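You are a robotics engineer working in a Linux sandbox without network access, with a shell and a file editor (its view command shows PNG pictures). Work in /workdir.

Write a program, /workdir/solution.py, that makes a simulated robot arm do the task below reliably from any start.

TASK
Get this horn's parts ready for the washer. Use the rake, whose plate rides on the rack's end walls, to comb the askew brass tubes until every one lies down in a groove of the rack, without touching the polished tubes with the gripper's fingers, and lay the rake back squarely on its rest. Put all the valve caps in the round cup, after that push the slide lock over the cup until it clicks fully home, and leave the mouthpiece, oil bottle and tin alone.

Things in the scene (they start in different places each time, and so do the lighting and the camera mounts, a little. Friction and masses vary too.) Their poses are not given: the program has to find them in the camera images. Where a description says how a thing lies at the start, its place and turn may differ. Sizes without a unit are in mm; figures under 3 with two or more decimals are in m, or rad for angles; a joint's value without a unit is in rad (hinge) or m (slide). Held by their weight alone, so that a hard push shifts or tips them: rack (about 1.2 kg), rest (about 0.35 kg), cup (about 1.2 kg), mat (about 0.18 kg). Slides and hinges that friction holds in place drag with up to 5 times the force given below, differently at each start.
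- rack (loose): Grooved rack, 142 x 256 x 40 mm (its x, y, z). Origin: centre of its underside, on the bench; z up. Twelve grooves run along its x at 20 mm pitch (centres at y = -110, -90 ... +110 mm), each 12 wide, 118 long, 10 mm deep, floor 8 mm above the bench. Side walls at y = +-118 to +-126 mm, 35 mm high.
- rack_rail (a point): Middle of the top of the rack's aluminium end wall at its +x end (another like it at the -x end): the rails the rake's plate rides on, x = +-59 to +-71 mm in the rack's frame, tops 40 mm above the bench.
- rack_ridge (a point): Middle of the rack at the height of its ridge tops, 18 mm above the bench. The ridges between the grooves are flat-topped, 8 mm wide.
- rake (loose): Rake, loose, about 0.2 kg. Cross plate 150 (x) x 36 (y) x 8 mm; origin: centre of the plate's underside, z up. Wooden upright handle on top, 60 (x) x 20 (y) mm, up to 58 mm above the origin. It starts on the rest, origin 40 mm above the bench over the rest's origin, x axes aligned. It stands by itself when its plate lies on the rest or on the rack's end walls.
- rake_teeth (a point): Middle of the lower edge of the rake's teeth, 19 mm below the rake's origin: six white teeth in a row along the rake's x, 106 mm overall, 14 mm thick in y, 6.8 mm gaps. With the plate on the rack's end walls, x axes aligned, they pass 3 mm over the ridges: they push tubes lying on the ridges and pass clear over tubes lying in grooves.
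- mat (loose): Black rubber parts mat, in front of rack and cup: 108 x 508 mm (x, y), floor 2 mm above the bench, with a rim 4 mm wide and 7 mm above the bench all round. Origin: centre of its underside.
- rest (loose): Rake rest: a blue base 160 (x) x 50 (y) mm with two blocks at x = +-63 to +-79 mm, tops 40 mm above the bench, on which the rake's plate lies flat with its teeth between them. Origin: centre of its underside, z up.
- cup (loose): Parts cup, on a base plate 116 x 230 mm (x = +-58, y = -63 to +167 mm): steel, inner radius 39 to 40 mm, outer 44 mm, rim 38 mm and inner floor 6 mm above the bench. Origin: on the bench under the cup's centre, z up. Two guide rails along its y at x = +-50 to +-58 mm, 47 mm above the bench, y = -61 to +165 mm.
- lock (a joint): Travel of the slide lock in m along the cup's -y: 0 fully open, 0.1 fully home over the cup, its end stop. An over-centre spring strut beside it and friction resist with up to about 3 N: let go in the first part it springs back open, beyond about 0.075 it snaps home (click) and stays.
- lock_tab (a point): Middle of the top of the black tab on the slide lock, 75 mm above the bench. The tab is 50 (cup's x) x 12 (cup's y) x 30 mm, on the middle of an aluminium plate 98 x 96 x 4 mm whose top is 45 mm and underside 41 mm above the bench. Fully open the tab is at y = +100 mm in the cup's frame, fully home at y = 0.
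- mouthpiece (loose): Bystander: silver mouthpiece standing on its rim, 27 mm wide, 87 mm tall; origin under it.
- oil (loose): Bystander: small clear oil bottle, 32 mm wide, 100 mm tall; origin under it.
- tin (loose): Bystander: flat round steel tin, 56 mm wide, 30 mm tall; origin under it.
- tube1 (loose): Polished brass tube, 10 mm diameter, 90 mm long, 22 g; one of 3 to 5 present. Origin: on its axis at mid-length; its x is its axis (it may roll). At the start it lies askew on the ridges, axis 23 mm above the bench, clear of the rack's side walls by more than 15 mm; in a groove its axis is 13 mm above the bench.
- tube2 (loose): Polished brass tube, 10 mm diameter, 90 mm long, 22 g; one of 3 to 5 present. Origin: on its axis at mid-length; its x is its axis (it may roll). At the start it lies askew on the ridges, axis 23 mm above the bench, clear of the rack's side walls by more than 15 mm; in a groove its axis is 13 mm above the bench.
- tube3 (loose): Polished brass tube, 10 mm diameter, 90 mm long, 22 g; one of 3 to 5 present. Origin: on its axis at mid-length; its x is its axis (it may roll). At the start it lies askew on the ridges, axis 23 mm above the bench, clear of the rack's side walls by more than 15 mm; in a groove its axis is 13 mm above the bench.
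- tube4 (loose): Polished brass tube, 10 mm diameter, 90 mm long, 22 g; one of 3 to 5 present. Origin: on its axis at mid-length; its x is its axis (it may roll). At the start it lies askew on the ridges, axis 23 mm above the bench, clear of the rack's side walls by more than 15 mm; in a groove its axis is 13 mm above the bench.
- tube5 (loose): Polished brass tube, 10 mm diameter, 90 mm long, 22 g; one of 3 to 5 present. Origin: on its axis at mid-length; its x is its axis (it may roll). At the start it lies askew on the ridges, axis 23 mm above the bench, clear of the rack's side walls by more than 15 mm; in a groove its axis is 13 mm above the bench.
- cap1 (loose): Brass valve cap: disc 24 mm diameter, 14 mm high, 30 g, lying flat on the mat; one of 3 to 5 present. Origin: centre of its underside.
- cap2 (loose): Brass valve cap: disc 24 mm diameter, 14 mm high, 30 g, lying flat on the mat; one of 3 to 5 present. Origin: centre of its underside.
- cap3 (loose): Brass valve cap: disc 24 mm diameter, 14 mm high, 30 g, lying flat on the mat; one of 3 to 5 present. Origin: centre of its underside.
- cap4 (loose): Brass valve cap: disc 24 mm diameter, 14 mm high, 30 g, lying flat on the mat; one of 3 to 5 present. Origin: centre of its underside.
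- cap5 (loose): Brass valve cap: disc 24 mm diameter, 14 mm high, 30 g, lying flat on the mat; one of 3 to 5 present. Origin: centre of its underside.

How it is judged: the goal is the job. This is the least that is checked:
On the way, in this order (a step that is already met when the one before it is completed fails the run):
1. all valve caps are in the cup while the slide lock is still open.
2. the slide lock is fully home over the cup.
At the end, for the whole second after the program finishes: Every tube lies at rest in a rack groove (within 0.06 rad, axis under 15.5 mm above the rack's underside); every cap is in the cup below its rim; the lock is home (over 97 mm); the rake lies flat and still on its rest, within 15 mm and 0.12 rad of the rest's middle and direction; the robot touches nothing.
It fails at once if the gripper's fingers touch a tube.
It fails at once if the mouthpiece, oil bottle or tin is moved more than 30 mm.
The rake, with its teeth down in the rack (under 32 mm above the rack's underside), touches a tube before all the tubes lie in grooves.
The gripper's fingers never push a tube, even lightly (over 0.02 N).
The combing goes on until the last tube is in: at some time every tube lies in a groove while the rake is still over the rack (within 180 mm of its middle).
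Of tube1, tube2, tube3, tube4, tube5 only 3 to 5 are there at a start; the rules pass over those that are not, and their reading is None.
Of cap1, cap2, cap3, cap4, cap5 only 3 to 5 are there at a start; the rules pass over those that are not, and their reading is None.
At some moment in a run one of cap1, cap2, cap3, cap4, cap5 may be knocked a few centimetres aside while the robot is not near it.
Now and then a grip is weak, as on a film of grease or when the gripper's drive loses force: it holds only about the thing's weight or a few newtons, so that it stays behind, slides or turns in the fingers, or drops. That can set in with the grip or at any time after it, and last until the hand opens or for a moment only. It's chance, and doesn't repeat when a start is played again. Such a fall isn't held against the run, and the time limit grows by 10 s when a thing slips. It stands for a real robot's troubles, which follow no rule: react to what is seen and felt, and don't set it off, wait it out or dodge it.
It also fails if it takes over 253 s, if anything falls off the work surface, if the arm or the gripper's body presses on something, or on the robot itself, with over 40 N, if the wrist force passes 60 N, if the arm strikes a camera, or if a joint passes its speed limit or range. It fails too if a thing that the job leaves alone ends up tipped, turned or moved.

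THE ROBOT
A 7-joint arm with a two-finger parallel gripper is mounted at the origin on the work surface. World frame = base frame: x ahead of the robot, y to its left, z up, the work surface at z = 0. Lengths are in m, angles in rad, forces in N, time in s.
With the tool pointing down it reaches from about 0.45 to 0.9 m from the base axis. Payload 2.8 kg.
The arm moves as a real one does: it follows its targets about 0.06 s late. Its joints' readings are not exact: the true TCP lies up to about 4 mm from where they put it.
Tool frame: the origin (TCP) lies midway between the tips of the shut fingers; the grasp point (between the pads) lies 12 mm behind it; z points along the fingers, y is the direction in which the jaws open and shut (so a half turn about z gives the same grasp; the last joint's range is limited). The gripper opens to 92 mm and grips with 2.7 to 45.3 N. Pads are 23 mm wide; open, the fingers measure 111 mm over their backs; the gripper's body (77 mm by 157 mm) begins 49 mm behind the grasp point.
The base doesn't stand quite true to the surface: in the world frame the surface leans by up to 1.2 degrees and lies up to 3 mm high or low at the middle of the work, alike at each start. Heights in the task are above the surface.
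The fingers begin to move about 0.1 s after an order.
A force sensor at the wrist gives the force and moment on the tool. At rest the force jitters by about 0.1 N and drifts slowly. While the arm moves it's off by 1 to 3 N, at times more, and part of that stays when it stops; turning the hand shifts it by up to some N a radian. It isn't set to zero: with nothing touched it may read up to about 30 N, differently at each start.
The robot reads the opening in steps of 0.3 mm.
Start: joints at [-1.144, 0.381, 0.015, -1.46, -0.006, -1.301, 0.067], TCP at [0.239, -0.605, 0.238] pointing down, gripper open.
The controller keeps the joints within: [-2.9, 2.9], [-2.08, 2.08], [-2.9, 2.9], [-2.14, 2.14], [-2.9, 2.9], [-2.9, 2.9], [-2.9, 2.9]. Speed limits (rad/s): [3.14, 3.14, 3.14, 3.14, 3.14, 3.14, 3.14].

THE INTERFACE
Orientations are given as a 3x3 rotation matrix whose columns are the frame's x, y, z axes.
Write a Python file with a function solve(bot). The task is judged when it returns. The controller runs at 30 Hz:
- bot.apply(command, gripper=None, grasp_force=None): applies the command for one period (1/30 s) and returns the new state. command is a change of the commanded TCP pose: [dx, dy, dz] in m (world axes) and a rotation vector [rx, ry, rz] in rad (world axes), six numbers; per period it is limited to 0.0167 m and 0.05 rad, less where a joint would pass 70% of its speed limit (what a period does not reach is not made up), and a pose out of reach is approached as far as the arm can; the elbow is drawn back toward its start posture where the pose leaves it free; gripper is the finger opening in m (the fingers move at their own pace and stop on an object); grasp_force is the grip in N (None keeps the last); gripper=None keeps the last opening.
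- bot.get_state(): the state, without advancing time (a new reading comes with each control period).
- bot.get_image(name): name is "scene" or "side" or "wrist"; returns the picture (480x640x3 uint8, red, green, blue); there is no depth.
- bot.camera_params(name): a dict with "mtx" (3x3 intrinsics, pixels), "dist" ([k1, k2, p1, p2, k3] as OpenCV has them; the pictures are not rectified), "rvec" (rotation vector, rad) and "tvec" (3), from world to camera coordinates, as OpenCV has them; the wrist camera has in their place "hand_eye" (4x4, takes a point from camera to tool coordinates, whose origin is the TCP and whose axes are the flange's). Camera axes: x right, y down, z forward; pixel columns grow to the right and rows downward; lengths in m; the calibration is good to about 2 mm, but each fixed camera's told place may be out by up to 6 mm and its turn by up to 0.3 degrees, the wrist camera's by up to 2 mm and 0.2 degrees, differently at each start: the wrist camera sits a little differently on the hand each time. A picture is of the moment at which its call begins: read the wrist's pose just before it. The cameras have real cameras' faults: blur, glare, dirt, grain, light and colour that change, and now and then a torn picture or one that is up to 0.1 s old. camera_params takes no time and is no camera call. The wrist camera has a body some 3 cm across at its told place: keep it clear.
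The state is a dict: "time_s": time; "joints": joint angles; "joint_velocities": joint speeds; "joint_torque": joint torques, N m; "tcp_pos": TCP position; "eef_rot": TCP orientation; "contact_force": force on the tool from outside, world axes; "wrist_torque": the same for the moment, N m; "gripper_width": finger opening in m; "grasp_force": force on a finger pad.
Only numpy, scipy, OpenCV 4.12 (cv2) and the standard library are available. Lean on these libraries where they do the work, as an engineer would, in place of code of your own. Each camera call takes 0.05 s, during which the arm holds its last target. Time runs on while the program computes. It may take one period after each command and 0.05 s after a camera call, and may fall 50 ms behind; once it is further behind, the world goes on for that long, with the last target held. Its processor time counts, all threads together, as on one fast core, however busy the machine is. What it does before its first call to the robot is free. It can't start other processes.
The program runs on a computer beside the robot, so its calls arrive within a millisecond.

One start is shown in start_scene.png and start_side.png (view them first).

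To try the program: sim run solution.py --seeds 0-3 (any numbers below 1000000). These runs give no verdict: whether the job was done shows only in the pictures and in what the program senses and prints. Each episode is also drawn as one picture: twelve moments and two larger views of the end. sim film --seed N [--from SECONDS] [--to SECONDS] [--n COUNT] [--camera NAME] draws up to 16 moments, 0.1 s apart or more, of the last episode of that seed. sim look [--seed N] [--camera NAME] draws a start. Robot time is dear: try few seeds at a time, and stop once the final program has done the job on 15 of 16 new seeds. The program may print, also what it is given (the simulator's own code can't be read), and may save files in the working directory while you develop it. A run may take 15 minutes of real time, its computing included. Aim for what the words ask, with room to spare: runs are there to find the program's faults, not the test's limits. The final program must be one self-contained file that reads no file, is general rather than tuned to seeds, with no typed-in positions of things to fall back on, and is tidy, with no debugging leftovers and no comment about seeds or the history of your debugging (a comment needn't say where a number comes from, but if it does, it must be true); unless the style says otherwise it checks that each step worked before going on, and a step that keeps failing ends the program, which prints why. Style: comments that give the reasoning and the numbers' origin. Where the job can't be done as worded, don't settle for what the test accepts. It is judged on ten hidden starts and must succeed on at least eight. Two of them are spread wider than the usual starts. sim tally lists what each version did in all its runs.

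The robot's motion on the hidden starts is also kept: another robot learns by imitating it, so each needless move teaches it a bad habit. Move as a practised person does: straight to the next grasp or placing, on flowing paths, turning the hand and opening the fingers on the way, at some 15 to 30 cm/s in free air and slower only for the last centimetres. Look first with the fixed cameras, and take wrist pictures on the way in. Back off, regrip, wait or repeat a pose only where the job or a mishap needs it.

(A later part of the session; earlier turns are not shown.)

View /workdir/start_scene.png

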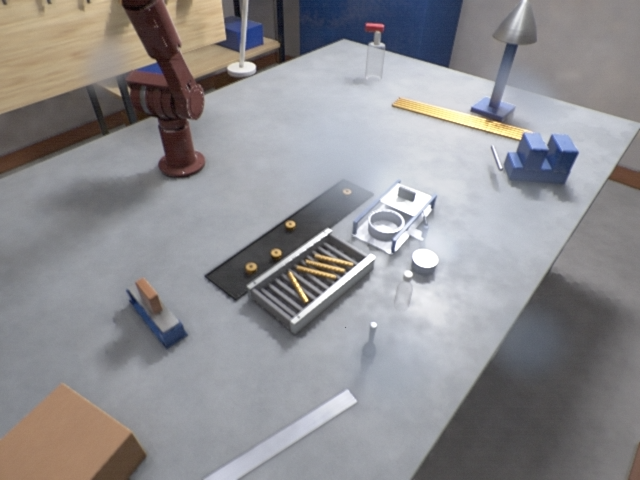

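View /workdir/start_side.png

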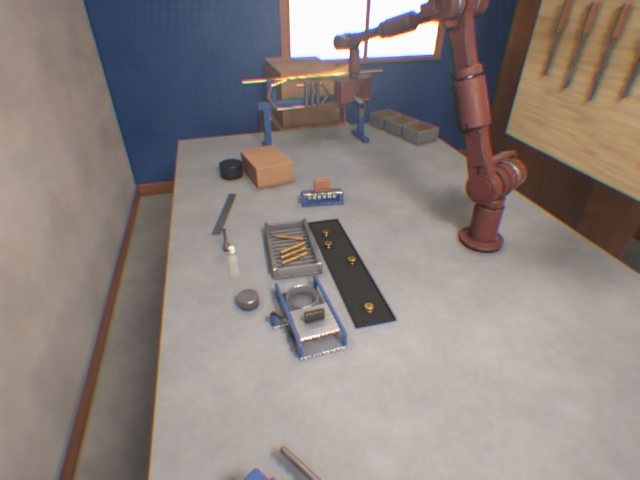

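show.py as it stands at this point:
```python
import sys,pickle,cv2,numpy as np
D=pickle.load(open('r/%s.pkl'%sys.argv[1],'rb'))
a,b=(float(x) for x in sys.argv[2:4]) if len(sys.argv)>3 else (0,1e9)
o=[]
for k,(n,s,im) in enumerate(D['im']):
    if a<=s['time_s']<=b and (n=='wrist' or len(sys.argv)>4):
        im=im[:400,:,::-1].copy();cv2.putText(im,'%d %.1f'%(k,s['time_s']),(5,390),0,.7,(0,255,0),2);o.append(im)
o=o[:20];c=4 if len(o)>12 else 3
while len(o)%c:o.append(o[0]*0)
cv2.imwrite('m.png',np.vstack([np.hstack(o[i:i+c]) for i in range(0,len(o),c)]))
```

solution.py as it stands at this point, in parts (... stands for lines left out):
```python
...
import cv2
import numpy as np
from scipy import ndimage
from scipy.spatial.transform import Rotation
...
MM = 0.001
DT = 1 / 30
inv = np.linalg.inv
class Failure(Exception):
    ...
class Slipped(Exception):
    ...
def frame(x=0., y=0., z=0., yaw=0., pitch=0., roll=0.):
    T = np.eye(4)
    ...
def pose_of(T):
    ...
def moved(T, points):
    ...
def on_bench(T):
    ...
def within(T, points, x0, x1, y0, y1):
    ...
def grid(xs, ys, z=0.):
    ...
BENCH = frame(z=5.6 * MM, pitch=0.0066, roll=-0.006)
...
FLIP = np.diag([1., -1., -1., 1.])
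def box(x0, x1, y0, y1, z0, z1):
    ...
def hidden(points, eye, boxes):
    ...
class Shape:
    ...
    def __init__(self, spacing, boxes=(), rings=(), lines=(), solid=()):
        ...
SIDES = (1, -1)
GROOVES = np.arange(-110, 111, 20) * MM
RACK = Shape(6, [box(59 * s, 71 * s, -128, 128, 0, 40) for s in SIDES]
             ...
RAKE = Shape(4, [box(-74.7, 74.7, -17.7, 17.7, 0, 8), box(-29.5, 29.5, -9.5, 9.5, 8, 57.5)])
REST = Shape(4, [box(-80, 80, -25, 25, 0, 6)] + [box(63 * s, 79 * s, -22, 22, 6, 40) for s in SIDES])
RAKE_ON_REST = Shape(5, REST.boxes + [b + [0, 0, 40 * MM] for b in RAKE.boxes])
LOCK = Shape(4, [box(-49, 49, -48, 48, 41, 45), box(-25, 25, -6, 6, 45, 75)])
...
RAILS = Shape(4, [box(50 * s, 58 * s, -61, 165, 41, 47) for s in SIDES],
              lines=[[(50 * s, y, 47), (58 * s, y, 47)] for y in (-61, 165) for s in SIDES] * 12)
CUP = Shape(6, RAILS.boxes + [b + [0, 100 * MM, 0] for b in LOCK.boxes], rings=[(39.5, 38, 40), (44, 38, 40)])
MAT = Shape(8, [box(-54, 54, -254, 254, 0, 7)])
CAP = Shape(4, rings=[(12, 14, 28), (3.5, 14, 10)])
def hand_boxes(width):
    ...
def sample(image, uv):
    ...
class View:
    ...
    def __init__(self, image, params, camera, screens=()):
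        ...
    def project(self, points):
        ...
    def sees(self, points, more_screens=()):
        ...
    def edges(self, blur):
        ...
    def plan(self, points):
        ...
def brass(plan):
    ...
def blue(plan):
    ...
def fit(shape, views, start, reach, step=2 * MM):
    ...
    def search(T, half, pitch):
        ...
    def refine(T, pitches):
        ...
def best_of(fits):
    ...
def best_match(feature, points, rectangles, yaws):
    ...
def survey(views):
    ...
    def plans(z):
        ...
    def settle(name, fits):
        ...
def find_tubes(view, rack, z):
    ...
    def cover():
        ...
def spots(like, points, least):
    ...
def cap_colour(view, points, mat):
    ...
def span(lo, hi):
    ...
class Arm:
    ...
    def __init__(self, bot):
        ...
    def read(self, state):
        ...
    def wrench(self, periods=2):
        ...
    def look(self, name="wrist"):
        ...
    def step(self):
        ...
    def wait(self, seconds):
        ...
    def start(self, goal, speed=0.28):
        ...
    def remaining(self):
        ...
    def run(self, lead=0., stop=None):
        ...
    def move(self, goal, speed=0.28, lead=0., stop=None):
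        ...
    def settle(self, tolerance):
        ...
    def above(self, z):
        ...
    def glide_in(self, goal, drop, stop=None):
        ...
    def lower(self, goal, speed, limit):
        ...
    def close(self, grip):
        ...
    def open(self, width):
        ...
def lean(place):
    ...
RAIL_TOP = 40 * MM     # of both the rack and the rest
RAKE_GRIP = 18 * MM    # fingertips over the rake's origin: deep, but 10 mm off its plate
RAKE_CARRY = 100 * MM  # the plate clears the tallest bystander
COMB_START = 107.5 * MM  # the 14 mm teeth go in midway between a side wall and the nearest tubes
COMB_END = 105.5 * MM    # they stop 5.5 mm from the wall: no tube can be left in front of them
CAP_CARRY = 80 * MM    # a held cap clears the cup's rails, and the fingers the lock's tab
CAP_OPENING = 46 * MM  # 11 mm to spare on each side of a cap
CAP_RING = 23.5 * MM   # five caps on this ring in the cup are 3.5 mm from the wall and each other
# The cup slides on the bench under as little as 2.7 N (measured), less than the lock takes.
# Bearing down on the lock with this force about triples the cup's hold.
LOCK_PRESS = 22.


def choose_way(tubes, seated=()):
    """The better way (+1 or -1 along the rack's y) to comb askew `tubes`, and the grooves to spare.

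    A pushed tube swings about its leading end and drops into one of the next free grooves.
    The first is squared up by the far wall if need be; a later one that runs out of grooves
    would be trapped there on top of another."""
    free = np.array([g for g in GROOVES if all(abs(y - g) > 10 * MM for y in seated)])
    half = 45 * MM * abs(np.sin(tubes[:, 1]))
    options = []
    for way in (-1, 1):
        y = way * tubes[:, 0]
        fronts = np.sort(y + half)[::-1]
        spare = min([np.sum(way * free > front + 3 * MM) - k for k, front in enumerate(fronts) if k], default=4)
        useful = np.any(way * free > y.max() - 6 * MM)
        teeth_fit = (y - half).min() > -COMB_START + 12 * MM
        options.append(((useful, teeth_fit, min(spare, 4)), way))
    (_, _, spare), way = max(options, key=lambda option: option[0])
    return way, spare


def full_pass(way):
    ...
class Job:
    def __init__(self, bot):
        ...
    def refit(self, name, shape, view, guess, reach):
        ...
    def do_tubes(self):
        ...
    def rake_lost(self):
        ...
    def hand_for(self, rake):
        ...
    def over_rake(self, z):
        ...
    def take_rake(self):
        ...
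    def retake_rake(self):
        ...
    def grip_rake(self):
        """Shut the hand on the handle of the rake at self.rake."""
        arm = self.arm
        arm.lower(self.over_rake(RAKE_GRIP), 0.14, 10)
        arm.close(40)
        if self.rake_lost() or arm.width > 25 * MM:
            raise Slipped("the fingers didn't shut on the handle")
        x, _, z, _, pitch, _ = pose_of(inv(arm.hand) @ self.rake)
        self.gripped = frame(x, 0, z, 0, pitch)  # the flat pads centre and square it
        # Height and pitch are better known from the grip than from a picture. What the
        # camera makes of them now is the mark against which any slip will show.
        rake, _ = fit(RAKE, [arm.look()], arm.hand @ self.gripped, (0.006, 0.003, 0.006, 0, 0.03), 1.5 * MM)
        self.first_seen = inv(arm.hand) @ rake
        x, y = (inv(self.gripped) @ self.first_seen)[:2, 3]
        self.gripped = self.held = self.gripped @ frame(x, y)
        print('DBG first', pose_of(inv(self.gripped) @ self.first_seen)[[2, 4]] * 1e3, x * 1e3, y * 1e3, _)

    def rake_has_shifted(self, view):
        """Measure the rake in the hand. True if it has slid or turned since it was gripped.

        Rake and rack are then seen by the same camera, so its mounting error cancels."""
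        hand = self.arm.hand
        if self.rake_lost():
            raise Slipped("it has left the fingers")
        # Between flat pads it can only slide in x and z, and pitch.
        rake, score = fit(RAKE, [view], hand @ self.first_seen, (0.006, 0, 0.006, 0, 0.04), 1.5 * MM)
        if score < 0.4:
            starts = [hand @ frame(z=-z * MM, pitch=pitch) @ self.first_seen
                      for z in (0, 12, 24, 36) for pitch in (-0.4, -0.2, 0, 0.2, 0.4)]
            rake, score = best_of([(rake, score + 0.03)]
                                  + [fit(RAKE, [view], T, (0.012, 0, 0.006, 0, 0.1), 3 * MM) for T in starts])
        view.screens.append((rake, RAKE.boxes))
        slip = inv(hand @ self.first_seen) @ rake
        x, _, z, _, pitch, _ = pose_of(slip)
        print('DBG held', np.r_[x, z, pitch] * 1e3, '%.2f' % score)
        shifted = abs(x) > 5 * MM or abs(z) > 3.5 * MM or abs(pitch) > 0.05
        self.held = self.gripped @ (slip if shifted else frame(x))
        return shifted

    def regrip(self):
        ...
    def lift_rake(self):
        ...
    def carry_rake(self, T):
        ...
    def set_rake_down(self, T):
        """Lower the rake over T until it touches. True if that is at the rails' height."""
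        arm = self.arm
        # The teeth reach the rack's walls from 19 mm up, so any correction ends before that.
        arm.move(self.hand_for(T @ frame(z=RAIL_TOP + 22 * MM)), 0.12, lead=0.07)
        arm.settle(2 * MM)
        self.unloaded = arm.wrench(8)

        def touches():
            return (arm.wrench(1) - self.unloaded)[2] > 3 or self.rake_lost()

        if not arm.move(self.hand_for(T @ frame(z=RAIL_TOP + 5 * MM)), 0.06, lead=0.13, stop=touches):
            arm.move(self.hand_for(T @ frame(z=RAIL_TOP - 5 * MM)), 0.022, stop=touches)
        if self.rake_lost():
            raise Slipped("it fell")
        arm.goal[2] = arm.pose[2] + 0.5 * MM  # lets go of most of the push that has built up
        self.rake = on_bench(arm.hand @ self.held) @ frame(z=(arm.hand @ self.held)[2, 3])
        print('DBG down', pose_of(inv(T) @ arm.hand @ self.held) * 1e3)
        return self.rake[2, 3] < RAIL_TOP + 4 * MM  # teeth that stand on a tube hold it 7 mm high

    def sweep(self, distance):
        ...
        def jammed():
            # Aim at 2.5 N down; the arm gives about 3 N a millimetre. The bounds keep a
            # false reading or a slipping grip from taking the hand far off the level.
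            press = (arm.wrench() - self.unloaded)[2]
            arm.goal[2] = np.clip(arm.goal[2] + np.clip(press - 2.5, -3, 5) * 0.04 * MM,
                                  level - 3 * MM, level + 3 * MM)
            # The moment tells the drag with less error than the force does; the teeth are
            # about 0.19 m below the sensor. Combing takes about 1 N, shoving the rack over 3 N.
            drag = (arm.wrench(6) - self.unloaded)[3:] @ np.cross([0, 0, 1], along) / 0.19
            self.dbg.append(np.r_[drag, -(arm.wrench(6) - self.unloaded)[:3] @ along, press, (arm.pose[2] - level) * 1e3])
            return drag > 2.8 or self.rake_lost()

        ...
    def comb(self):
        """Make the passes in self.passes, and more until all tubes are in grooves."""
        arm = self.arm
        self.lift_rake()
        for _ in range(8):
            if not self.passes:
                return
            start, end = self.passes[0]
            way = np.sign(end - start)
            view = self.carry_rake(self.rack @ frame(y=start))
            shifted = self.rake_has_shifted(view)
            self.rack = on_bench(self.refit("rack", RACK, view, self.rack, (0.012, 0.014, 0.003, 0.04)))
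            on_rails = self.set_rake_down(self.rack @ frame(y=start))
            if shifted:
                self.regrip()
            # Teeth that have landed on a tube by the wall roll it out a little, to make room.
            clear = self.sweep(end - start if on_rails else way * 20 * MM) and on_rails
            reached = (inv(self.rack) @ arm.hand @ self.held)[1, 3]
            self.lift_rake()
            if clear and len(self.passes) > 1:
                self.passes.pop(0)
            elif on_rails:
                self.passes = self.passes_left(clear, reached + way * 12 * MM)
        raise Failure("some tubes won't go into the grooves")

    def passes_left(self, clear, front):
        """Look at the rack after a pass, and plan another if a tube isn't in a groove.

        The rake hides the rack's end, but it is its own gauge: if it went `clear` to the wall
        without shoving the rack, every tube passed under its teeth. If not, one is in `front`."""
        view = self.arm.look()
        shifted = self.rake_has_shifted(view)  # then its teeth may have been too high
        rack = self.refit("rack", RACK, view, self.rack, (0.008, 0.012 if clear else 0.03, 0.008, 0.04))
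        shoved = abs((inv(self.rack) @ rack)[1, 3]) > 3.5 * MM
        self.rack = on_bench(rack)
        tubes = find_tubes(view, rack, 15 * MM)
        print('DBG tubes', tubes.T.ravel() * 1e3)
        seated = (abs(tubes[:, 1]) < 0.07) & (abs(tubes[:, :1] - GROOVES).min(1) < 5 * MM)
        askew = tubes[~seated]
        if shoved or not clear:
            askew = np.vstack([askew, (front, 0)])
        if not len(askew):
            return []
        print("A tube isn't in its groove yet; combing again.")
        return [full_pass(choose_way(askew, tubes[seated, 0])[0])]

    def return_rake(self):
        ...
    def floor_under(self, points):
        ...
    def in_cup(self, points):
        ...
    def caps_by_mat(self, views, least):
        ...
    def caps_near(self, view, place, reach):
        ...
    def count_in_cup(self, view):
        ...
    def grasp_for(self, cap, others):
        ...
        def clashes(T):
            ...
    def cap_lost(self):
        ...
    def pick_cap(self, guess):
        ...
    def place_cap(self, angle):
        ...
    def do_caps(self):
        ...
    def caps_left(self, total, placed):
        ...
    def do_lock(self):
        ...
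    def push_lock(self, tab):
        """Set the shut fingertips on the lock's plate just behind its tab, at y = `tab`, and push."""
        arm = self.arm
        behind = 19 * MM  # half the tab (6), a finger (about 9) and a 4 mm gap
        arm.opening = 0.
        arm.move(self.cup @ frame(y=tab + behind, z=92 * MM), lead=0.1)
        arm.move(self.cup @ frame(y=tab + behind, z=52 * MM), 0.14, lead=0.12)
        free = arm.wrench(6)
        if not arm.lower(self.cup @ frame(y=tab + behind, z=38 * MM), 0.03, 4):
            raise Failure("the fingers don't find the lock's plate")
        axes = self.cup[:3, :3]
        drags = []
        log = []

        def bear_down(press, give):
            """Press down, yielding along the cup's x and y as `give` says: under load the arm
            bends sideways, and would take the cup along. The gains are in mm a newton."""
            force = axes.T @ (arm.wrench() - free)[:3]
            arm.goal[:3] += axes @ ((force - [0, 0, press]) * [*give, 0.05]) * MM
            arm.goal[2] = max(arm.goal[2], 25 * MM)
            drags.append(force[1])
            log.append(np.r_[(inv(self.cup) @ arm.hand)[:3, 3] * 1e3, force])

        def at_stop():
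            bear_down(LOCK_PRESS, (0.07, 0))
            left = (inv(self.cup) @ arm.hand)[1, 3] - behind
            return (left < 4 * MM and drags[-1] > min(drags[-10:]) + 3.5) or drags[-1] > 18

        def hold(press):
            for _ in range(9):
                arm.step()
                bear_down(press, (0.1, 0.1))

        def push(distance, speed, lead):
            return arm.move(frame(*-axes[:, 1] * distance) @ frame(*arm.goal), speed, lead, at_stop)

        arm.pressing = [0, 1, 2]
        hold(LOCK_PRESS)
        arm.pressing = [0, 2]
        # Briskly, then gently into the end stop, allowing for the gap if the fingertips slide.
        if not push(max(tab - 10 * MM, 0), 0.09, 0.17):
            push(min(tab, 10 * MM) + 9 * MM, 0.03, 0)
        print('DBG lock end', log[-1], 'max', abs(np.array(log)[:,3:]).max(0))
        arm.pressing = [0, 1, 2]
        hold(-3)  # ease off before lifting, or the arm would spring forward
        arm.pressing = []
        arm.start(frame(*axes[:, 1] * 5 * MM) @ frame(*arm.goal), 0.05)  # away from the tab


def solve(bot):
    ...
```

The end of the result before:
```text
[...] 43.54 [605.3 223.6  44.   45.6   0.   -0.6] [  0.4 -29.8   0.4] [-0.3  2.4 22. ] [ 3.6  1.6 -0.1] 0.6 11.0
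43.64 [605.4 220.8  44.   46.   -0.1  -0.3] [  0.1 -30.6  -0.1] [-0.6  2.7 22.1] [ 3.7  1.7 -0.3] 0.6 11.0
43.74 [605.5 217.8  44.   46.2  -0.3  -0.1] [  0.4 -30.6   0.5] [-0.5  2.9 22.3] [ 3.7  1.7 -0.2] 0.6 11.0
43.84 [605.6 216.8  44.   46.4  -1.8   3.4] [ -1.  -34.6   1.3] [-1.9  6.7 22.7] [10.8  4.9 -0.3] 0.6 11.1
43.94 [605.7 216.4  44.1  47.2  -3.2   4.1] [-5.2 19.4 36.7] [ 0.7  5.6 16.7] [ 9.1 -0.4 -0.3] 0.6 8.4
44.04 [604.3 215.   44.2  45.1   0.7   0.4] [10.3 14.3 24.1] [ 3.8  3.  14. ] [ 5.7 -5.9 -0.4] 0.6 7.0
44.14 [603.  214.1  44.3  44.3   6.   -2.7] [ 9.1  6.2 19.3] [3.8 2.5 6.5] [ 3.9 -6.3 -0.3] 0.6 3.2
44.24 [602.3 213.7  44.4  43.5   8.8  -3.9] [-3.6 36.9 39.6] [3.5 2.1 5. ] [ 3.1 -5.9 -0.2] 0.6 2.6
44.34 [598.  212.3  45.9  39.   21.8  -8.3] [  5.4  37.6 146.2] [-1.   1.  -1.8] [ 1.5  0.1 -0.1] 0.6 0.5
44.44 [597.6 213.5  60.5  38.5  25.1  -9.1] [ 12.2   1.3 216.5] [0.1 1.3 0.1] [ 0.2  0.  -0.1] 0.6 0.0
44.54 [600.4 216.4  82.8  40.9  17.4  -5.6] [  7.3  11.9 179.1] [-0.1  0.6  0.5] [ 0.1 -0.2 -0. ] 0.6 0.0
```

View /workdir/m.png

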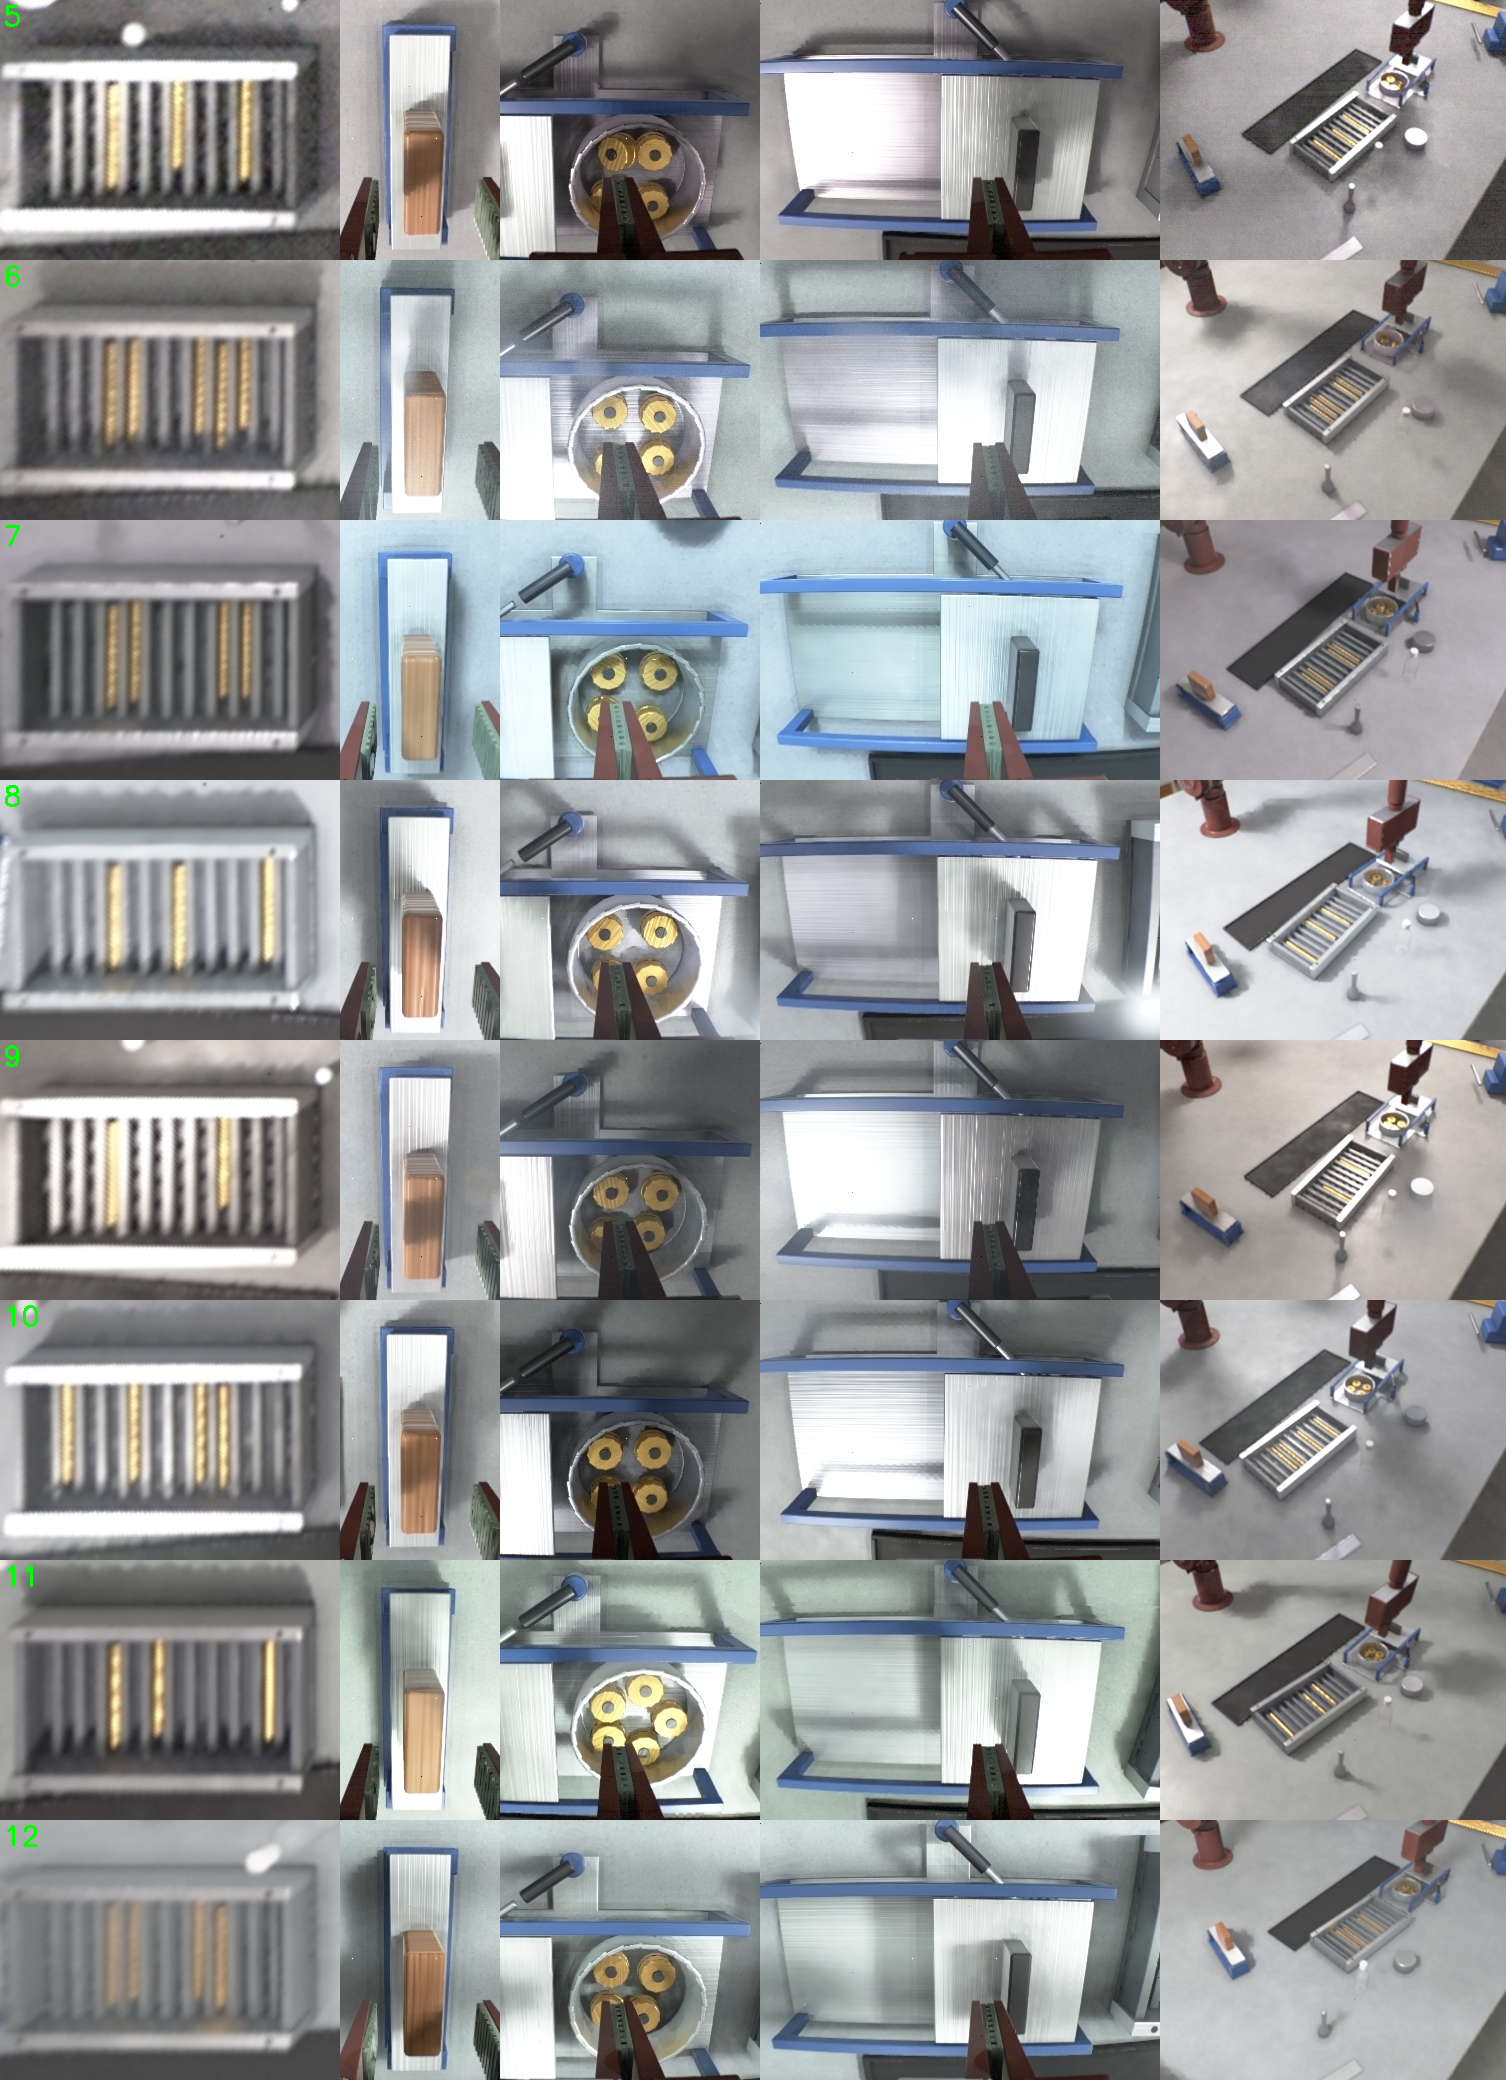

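```bash
cd /workdir; python3 - <<'E'
s=open('solution.py').read()
s=s.replace("def choose_way(tubes, seated=()):","def choose_way(tubes, seated=(), jammed=0):")
s=s.replace("""    would be trapped there on top of another.\"\"\"""","""    would be trapped there on top of another. One that has `jammed` one way comes free the other.\"\"\"""")
s=s.replace("options.append(((useful, teeth_fit, min(spare, 4)), way))\n    (_, _, spare), way = max(options, key=lambda option: option[0])","options.append((useful, way != jammed, teeth_fit, min(spare, 4), -way))  # a tie ends nearer the rest\n    *_, spare, back = max(options)")
s=s.replace("    return way, spare\n","    return -back, spare\n")
s=s.replace("drag > 2.8","drag > 2.3").replace("the teeth are\n            # about 0.19 m","the plate is\n            # about 0.19 m")
s=s.replace("""            if clear and len(self.passes) > 1:
                self.passes.pop(0)
            elif on_rails:
                self.passes = self.passes_left(clear, reached + way * 12 * MM)
""","""            if on_rails:
                self.passes = self.passes[1:] or self.passes_left(way, clear, reached + way * 12 * MM)
""").replace("way * 20 * MM) and on_rails","way * 20 * MM)").replace("def passes_left(self, clear, front)","def passes_left(self, way, clear, front)")
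s=s.replace("choose_way(askew, tubes[seated, 0])[0]","choose_way(askew, tubes[seated, 0], jammed=way)[0]")
s=s.replace("""        shifted = self.rake_has_shifted(view)  # then its teeth may have been too high
""","""        self.rake_has_shifted(view)
""")
s=s.replace("""        shifted = abs(x) > 5 * MM or abs(z) > 3.5 * MM or abs(pitch) > 0.05
        self.held = self.gripped @ (slip if shifted else frame(x))
""","""        shifted = abs(x) > 5 * MM or abs(z) > 6 * MM or abs(pitch) > 0.06  # about twice the fit's scatter
        self.held = self.gripped @ (slip if shifted else frame(x, 0, z))
""")
s=s.replace("RAIL_TOP - 5 * MM)), 0.022","RAIL_TOP - 8 * MM)), 0.022")
s=s.replace("""        self.rake = on_bench(arm.hand @ self.held) @ frame(z=(arm.hand @ self.held)[2, 3])
        print('DBG down', pose_of(inv(T) @ arm.hand @ self.held) * 1e3)
        return self.rake[2, 3] < RAIL_TOP + 4 * MM  # teeth that stand on a tube hold it 7 mm high
""","""        rake = arm.hand @ self.held
        on_rails = rake[2, 3] < RAIL_TOP + 3.5 * MM  # teeth that stand on a tube hold it 7 mm high
        self.rake = on_bench(rake) @ frame(z=RAIL_TOP if on_rails else rake[2, 3])
        print('DBG down', pose_of(inv(T) @ arm.hand @ self.held) * 1e3)
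        return on_rails
""")
s=s.replace("""            bear_down(LOCK_PRESS, (0.07, 0))
""","""            # A stiff lock needs a firmer hold: each newton down adds about 0.2 N to it.
            bear_down(np.clip(5 * np.mean(drags[-4:]) - 6, LOCK_PRESS, 30), (0.07, 0))
""")
s=s.replace("""        def hold(press):
            for _ in range(9):
                arm.step()
                bear_down(press, (0.1, 0.1))
""","""        def hold(presses):
            for press in presses:
                arm.step()
                bear_down(press, (0.16, 0.16))
""").replace("hold(LOCK_PRESS)","hold([LOCK_PRESS] * 9)").replace("hold(-3)  #","hold(np.linspace(12, -8, 12))  #")
s=s.replace("x * 1e3, y * 1e3, _)","np.r_[x,y,_/10] * 1e3)")
open('solution.py','w').write(s)
E
cat > scan.py <<'E'
import pickle,glob,numpy as np,os,sys
for f in sorted(glob.glob('r/*'),key=os.path.getmtime)[-int(sys.argv[1]):]:
    L=pickle.load(open(f,'rb'))['log'];ev=[]
    for i in range(10,len(L)):
        c,s=L[i]
        if all(x[0][1]==0 and x[0][2]==c[2] for x in L[i-9:i+1]) and .015<s['gripper_width']<.0245 and L[i-3][1]['gripper_width']<.0245 and abs(s['grasp_force']-c[2])>.25*c[2]: ev.append((round(s['time_s'],1),round(s['grasp_force'],1)))
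    if ev:print(f,len(ev),ev[::max(1,len(ev)//8)])
E
python3 scan.py 20; python3 show.py 4241398 10 21
```

View /workdir/m.png

```text
r/3721520.pkl 56 [(17.3, 14.8), (17.6, 13.5), (17.8, 13.5), (18.0, 13.5), (18.3, 13.5), (18.5, 13.5), (18.7, 13.5), (19.0, 13.5)]
r/4133705.pkl 100 [(23.9, 6.8), (24.3, 4.2), (24.7, 4.2), (25.1, 4.2), (25.5, 4.2), (29.2, 12.8), (29.6, 12.8), (30.0, 12.8), (30.4, 12.8)]
r/4363159.pkl 42 [(28.0, 7.2), (28.2, 4.7), (28.4, 4.7), (28.5, 4.7), (28.7, 4.7), (28.9, 4.7), (29.0, 4.7), (29.2, 4.7), (29.4, 4.7)]
```

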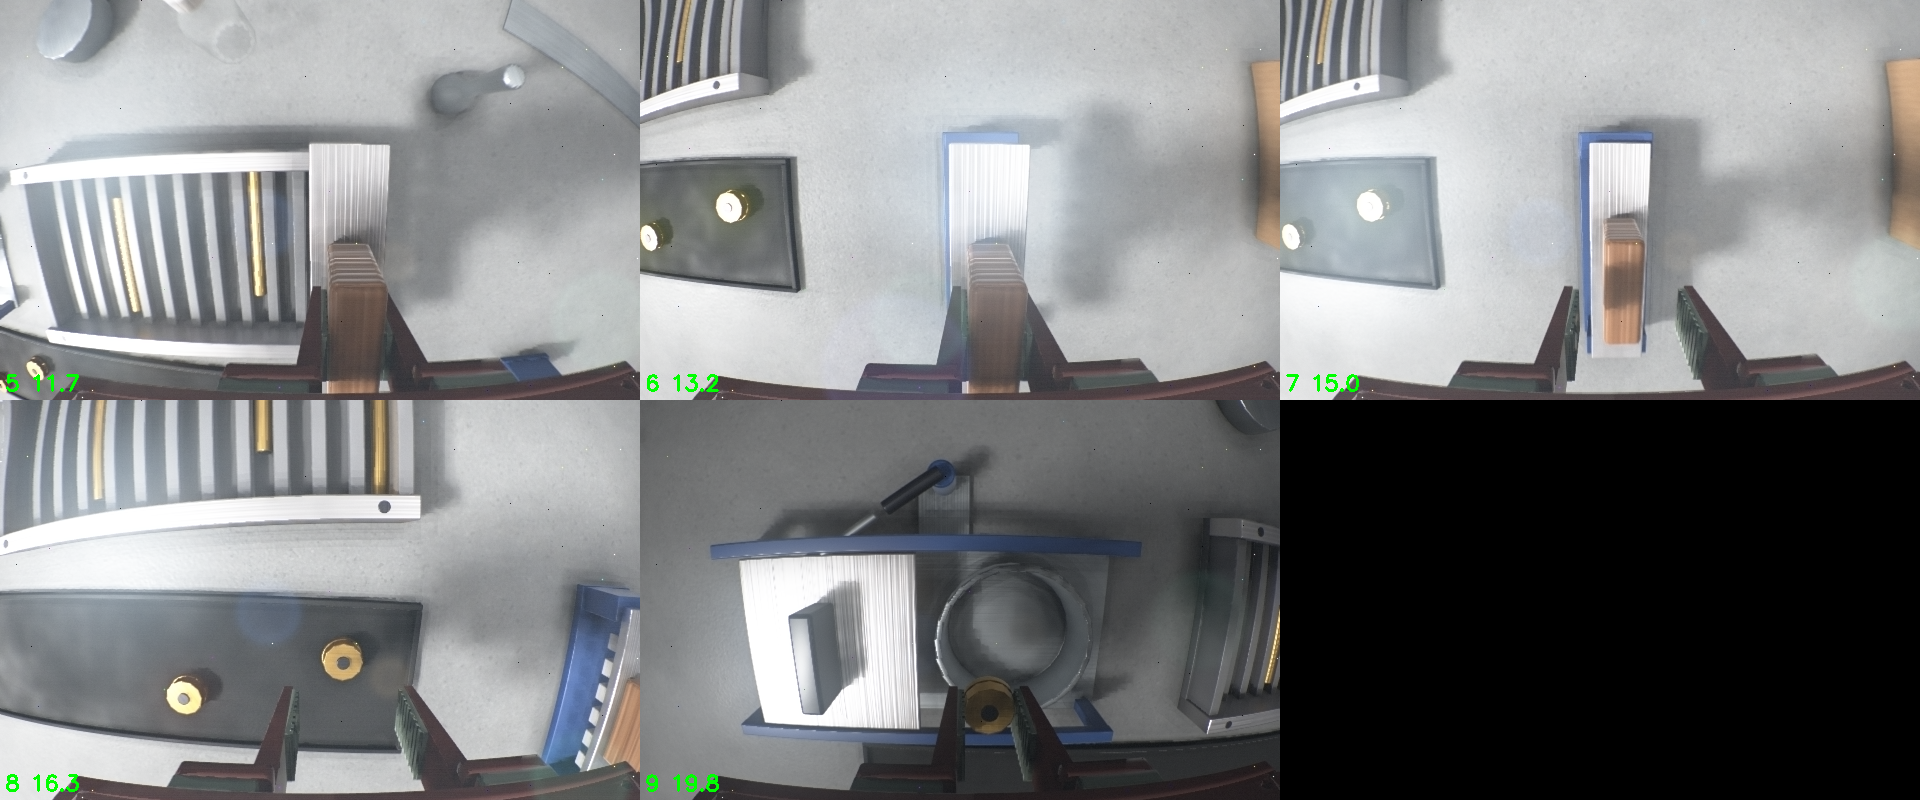

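```bash
cd /workdir; cat > inj.py <<'E'

def _apply(s,c,g=None,f=None):
    t=s.b.get_state()['time_s']
    for t0,n,w in FAULTS:
        if t>=t0:
            k=s.__dict__.setdefault('cnt',{});k[t0]=k.get(t0,0)+1
            if k[t0]<=n and g==0:g=w
    r=s.b.apply(c,g,f);s.log.append(((c,g,f),r));return r
Rec.apply=_apply
if SKIP=='caps': Job.do_caps=Job.do_lock=lambda s:None
if SKIP=='rake':
    Job.do_lock=lambda s:None
    Job.do_tubes=lambda s:s.arm.move(s.rest@frame(z=.13))
E
cat > inj.sh <<'E'
# seed faults skip
(cat solution.py rec.py; echo "FAULTS=$2;SKIP='$3'"; cat inj.py) > dev_$1.py; sim run dev_$1.py --seeds $1 2>&1 | sed 's/DBG //; s/array//g; s/(forces smoothed.*limit)//' > o/$1.txt
E
for k in 4133705 4241398 3721520 3777115; do python3 - $k <<'E'
import pickle,sys
L=pickle.load(open('r/%s.pkl'%sys.argv[1],'rb'))['log']
print([(round(b[1]['time_s'],1),round(b[1]['gripper_width']*1e3)) for a,b in zip(L,L[1:]) if (a[1]['grasp_force']>3)!=(b[1]['grasp_force']>3)])
E
done
sh inj.sh 5 "[(3.5,20,.024)]" caps & sh inj.sh 9 "[(4.3,2,.021),(10.9,22,.024)]" caps & sh inj.sh 8 "[(4.4,10,.026)]" caps & sh inj.sh 11 "[(5.0,10,.026)]" caps & wait; cat o/5.txt o/9.txt o/8.txt o/11.txt
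```

```text
[(3.4, 20), (14.4, 23), (17.4, 23), (20.6, 26), (23.6, 23), (26.4, 26), (28.8, 23), (31.1, 26), (33.5, 23), (35.7, 26), (37.9, 1), (40.1, 1)]
[(3.5, 20), (14.4, 23), (17.3, 23), (20.4, 26), (23.4, 23), (25.8, 24), (25.9, 23), (26.2, 26), (28.6, 23), (30.7, 26), (33.4, 23), (35.7, 26), (37.8, 1), (40.1, 1)]
[(3.5, 20), (13.9, 23), (17.1, 23), (19.9, 26), (22.5, 23), (24.8, 26), (27.1, 23), (29.3, 26), (32.5, 23), (34.8, 26), (37.0, 1), (39.2, 1)]
[(3.2, 20), (13.7, 23), (16.5, 23), (19.5, 26), (22.5, 23), (25.2, 26), (27.8, 23), (30.2, 26), (33.1, 23), (35.3, 26), (38.0, 23), (40.3, 26), (42.4, 1), (44.6, 1)]
seed 5: ran (6.86 s, 0.38 s of it while the program computed)
  peaks : {'wrist_N': 3.69, 'joint_speed': 0.16}
  printed:
    [486.4  43.5   3. ] [635.9 202.6  49.8] [ 443.9 -348.8 -264.5] [643.7 -43.1 -49.8] [-50.5  33.5  63.5] [ 107.5 -105.5] 4
    rake [ -7.7  -5.5  -1.6 -25.3] 0.42 t=2.2
    first [ 1.4 30.3] [-0.3 -0.5 55. ]
    Picking the rake up again: it fell.
    refound [ 413.4 -337.2    8.3  -31.   -80.1 -351.3] 0.25881141424179077
    Stopped: the rake has fallen over, or out of sight.
    key 4133705
seed 5 drawn, picture: /workdir/pics/film_41_5.png
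1 run
seed 9: ran (21.23 s, 0.7 s of it while the program computed)
  peaks : {'wrist_N': 51.65, 'joint_speed': 0.19}
  printed:
    [491.7  69.2   7.4] [632.  228.8  45.2] [ 489.  -324.4   57. ] [652.6 -31.1  68.3] [-76.    9.5  65. ] [ 107.5 -105.5] 4
    rake [-10.6 -11.8  -1.2   0. ] 0.44 t=2.4
    first [ 0.6 11.5] [-1.5 -1.1 46.1]
    held [ -0.9 -10.8  66.4] 0.41
    rack [ 5.7 -3.3 -0.6 -2. ] 0.48 t=6.2
    down [ 1.9  0.9 55.6  1.4 -3.4  0.5]
    The rake has shifted in the fingers; gripping it afresh.
    first [-10.8  90.9] [-3.3 -0.8 50.7]
    sweep False [-0.4 -0.2  2.2  0.1] [0.2 0.5 2.7 0.1] [0.6 1.1 3.4 0.2] [-1.6 85.1 55.6 -2.   1.  -0.6]
    held [  0.2  -2.1 -41.9] 0.46
    rack [-0.2  0.1 -0.4  2. ] 0.45 t=9.0
    down [ 1.5  1.2 53.4  1.5 -2.5 -0.4]
    sweep False [-0.4 -0.   2.8 -0.5] [ 0.4  0.8  6.5 -0.3] [ 1.1  1.7 16.2 -0.3] [-0.8 83.9 53.6 -3.6  2.  -0.4]
    held [  0.2  -2.1 -41.9] 0.46
    rack [-0.  -0.1 -0.6  0. ] 0.45 t=11.1
    Picking the rake up again: it fell.
    refound [639.7  89.2   7.1  65.2 -99.2  11.7] 0.36809659004211426
    first [ -0.3 -70.7] [-4.6  1.1 12.3]
    Picking the rake up again: it stayed behind.
    refound [628.  131.3  17.3 123.4  14.4 141.6] 0.4425305724143982
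    Picking the rake up again: the fingers didn't shut on the handle.
    refound [626.1 130.1  12.5 204.9  68.1 516.3] 0.2692376673221588
    Stopped: the rake has fallen over, or out of sight.
    key 4241398
seed 9 drawn, picture: /workdir/pics/film_39_9.png
1 run
seed 8: ran (10.94 s, 0.54 s of it while the program computed)
  peaks : {'wrist_N': 3.51, 'joint_speed': 0.28}
  printed:
    [465.4 -34.7  -1.7] [608.3  97.9 -38.1] [ 492.1 -377.8 -165.8] [ 609.4 -122.6   58.7] [-44.5  11.   68. ] [ 107.5 -105.5] 4
    rake [-12.    0.2  -1.8  11.8] 0.48 t=2.3
    first [-0.5 -2.9] [-0.8  0.4 47.6]
    Picking the rake up again: it fell.
    refound [ 490.  -226.9   18.6 -791.2  -49.1 -116.4] 0.2907547354698181
    Picking the rake up again: the fingers didn't shut on the handle.
    refound [ 500.5 -210.7   -6.  -839.5   92.8  463. ] 0.19700539112091064
    Stopped: the rake has fallen over, or out of sight.
    key 3721520
seed 8 drawn, picture: /workdir/pics/film_40_8.png
1 run
seed 11: ran (19.4 s, 0.47 s of it while the program computed)
  peaks : {'wrist_N': 4.86, 'joint_speed': 0.22}
  printed:
    [437.7 -36.9   3. ] [596.1 105.9  44.8] [ 409.2 -370.5 -236.7] [ 581.9 -132.6 -113.9] [-73.   36.5  69.5] [ 107.5 -105.5] 5
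    rake [-10.5  -1.7  -1.   -8.4] 0.47 t=2.1
    first [ 0.6 13. ] [ 0.2 -0.4 51.6]
    Picking the rake up again: it fell.
    refound [589.4 -35.6  36.6  64.7  23.1  -3.8] 0.5542666912078857
    first [-2.6 -4.3] [ 1.  -0.8 52.6]
    held [-0.1  1.8 13. ] 0.43
    rack [ 3.3 -2.  -1.4  2. ] 0.62 t=9.7
    down [-0.2  0.2 41.8  0.8  0.9 -0.5]
    sweep False [-0.2  0.4 -0.6 -0.5] [ 0.3  0.8  2.7 -0.4] [ 0.7  1.3  5.1 -0.2] [  -0.5 -108.    42.1   -3.3   -0.2   -0.2]
    held [-0.1  0.3  2.9] 0.50
    rack [-0.8  0.8 -2.6 -2. ] 0.57 t=15.0
    tubes [-31.   90.5   0.    0. ]
    held [-0.1  1.8 13. ] 0.46
    down [-0.5  0.3 42.3  0.3  1.8  1.3]
    placed [-0.7  0.  38.   3.8  0.   0. ] 0.5915265083312988
    Done: tubes in their grooves, rake on its rest, caps in the cup, lock home.
    key 3777115
seed 11 drawn, picture: /workdir/pics/film_38_11.png
1 run
```

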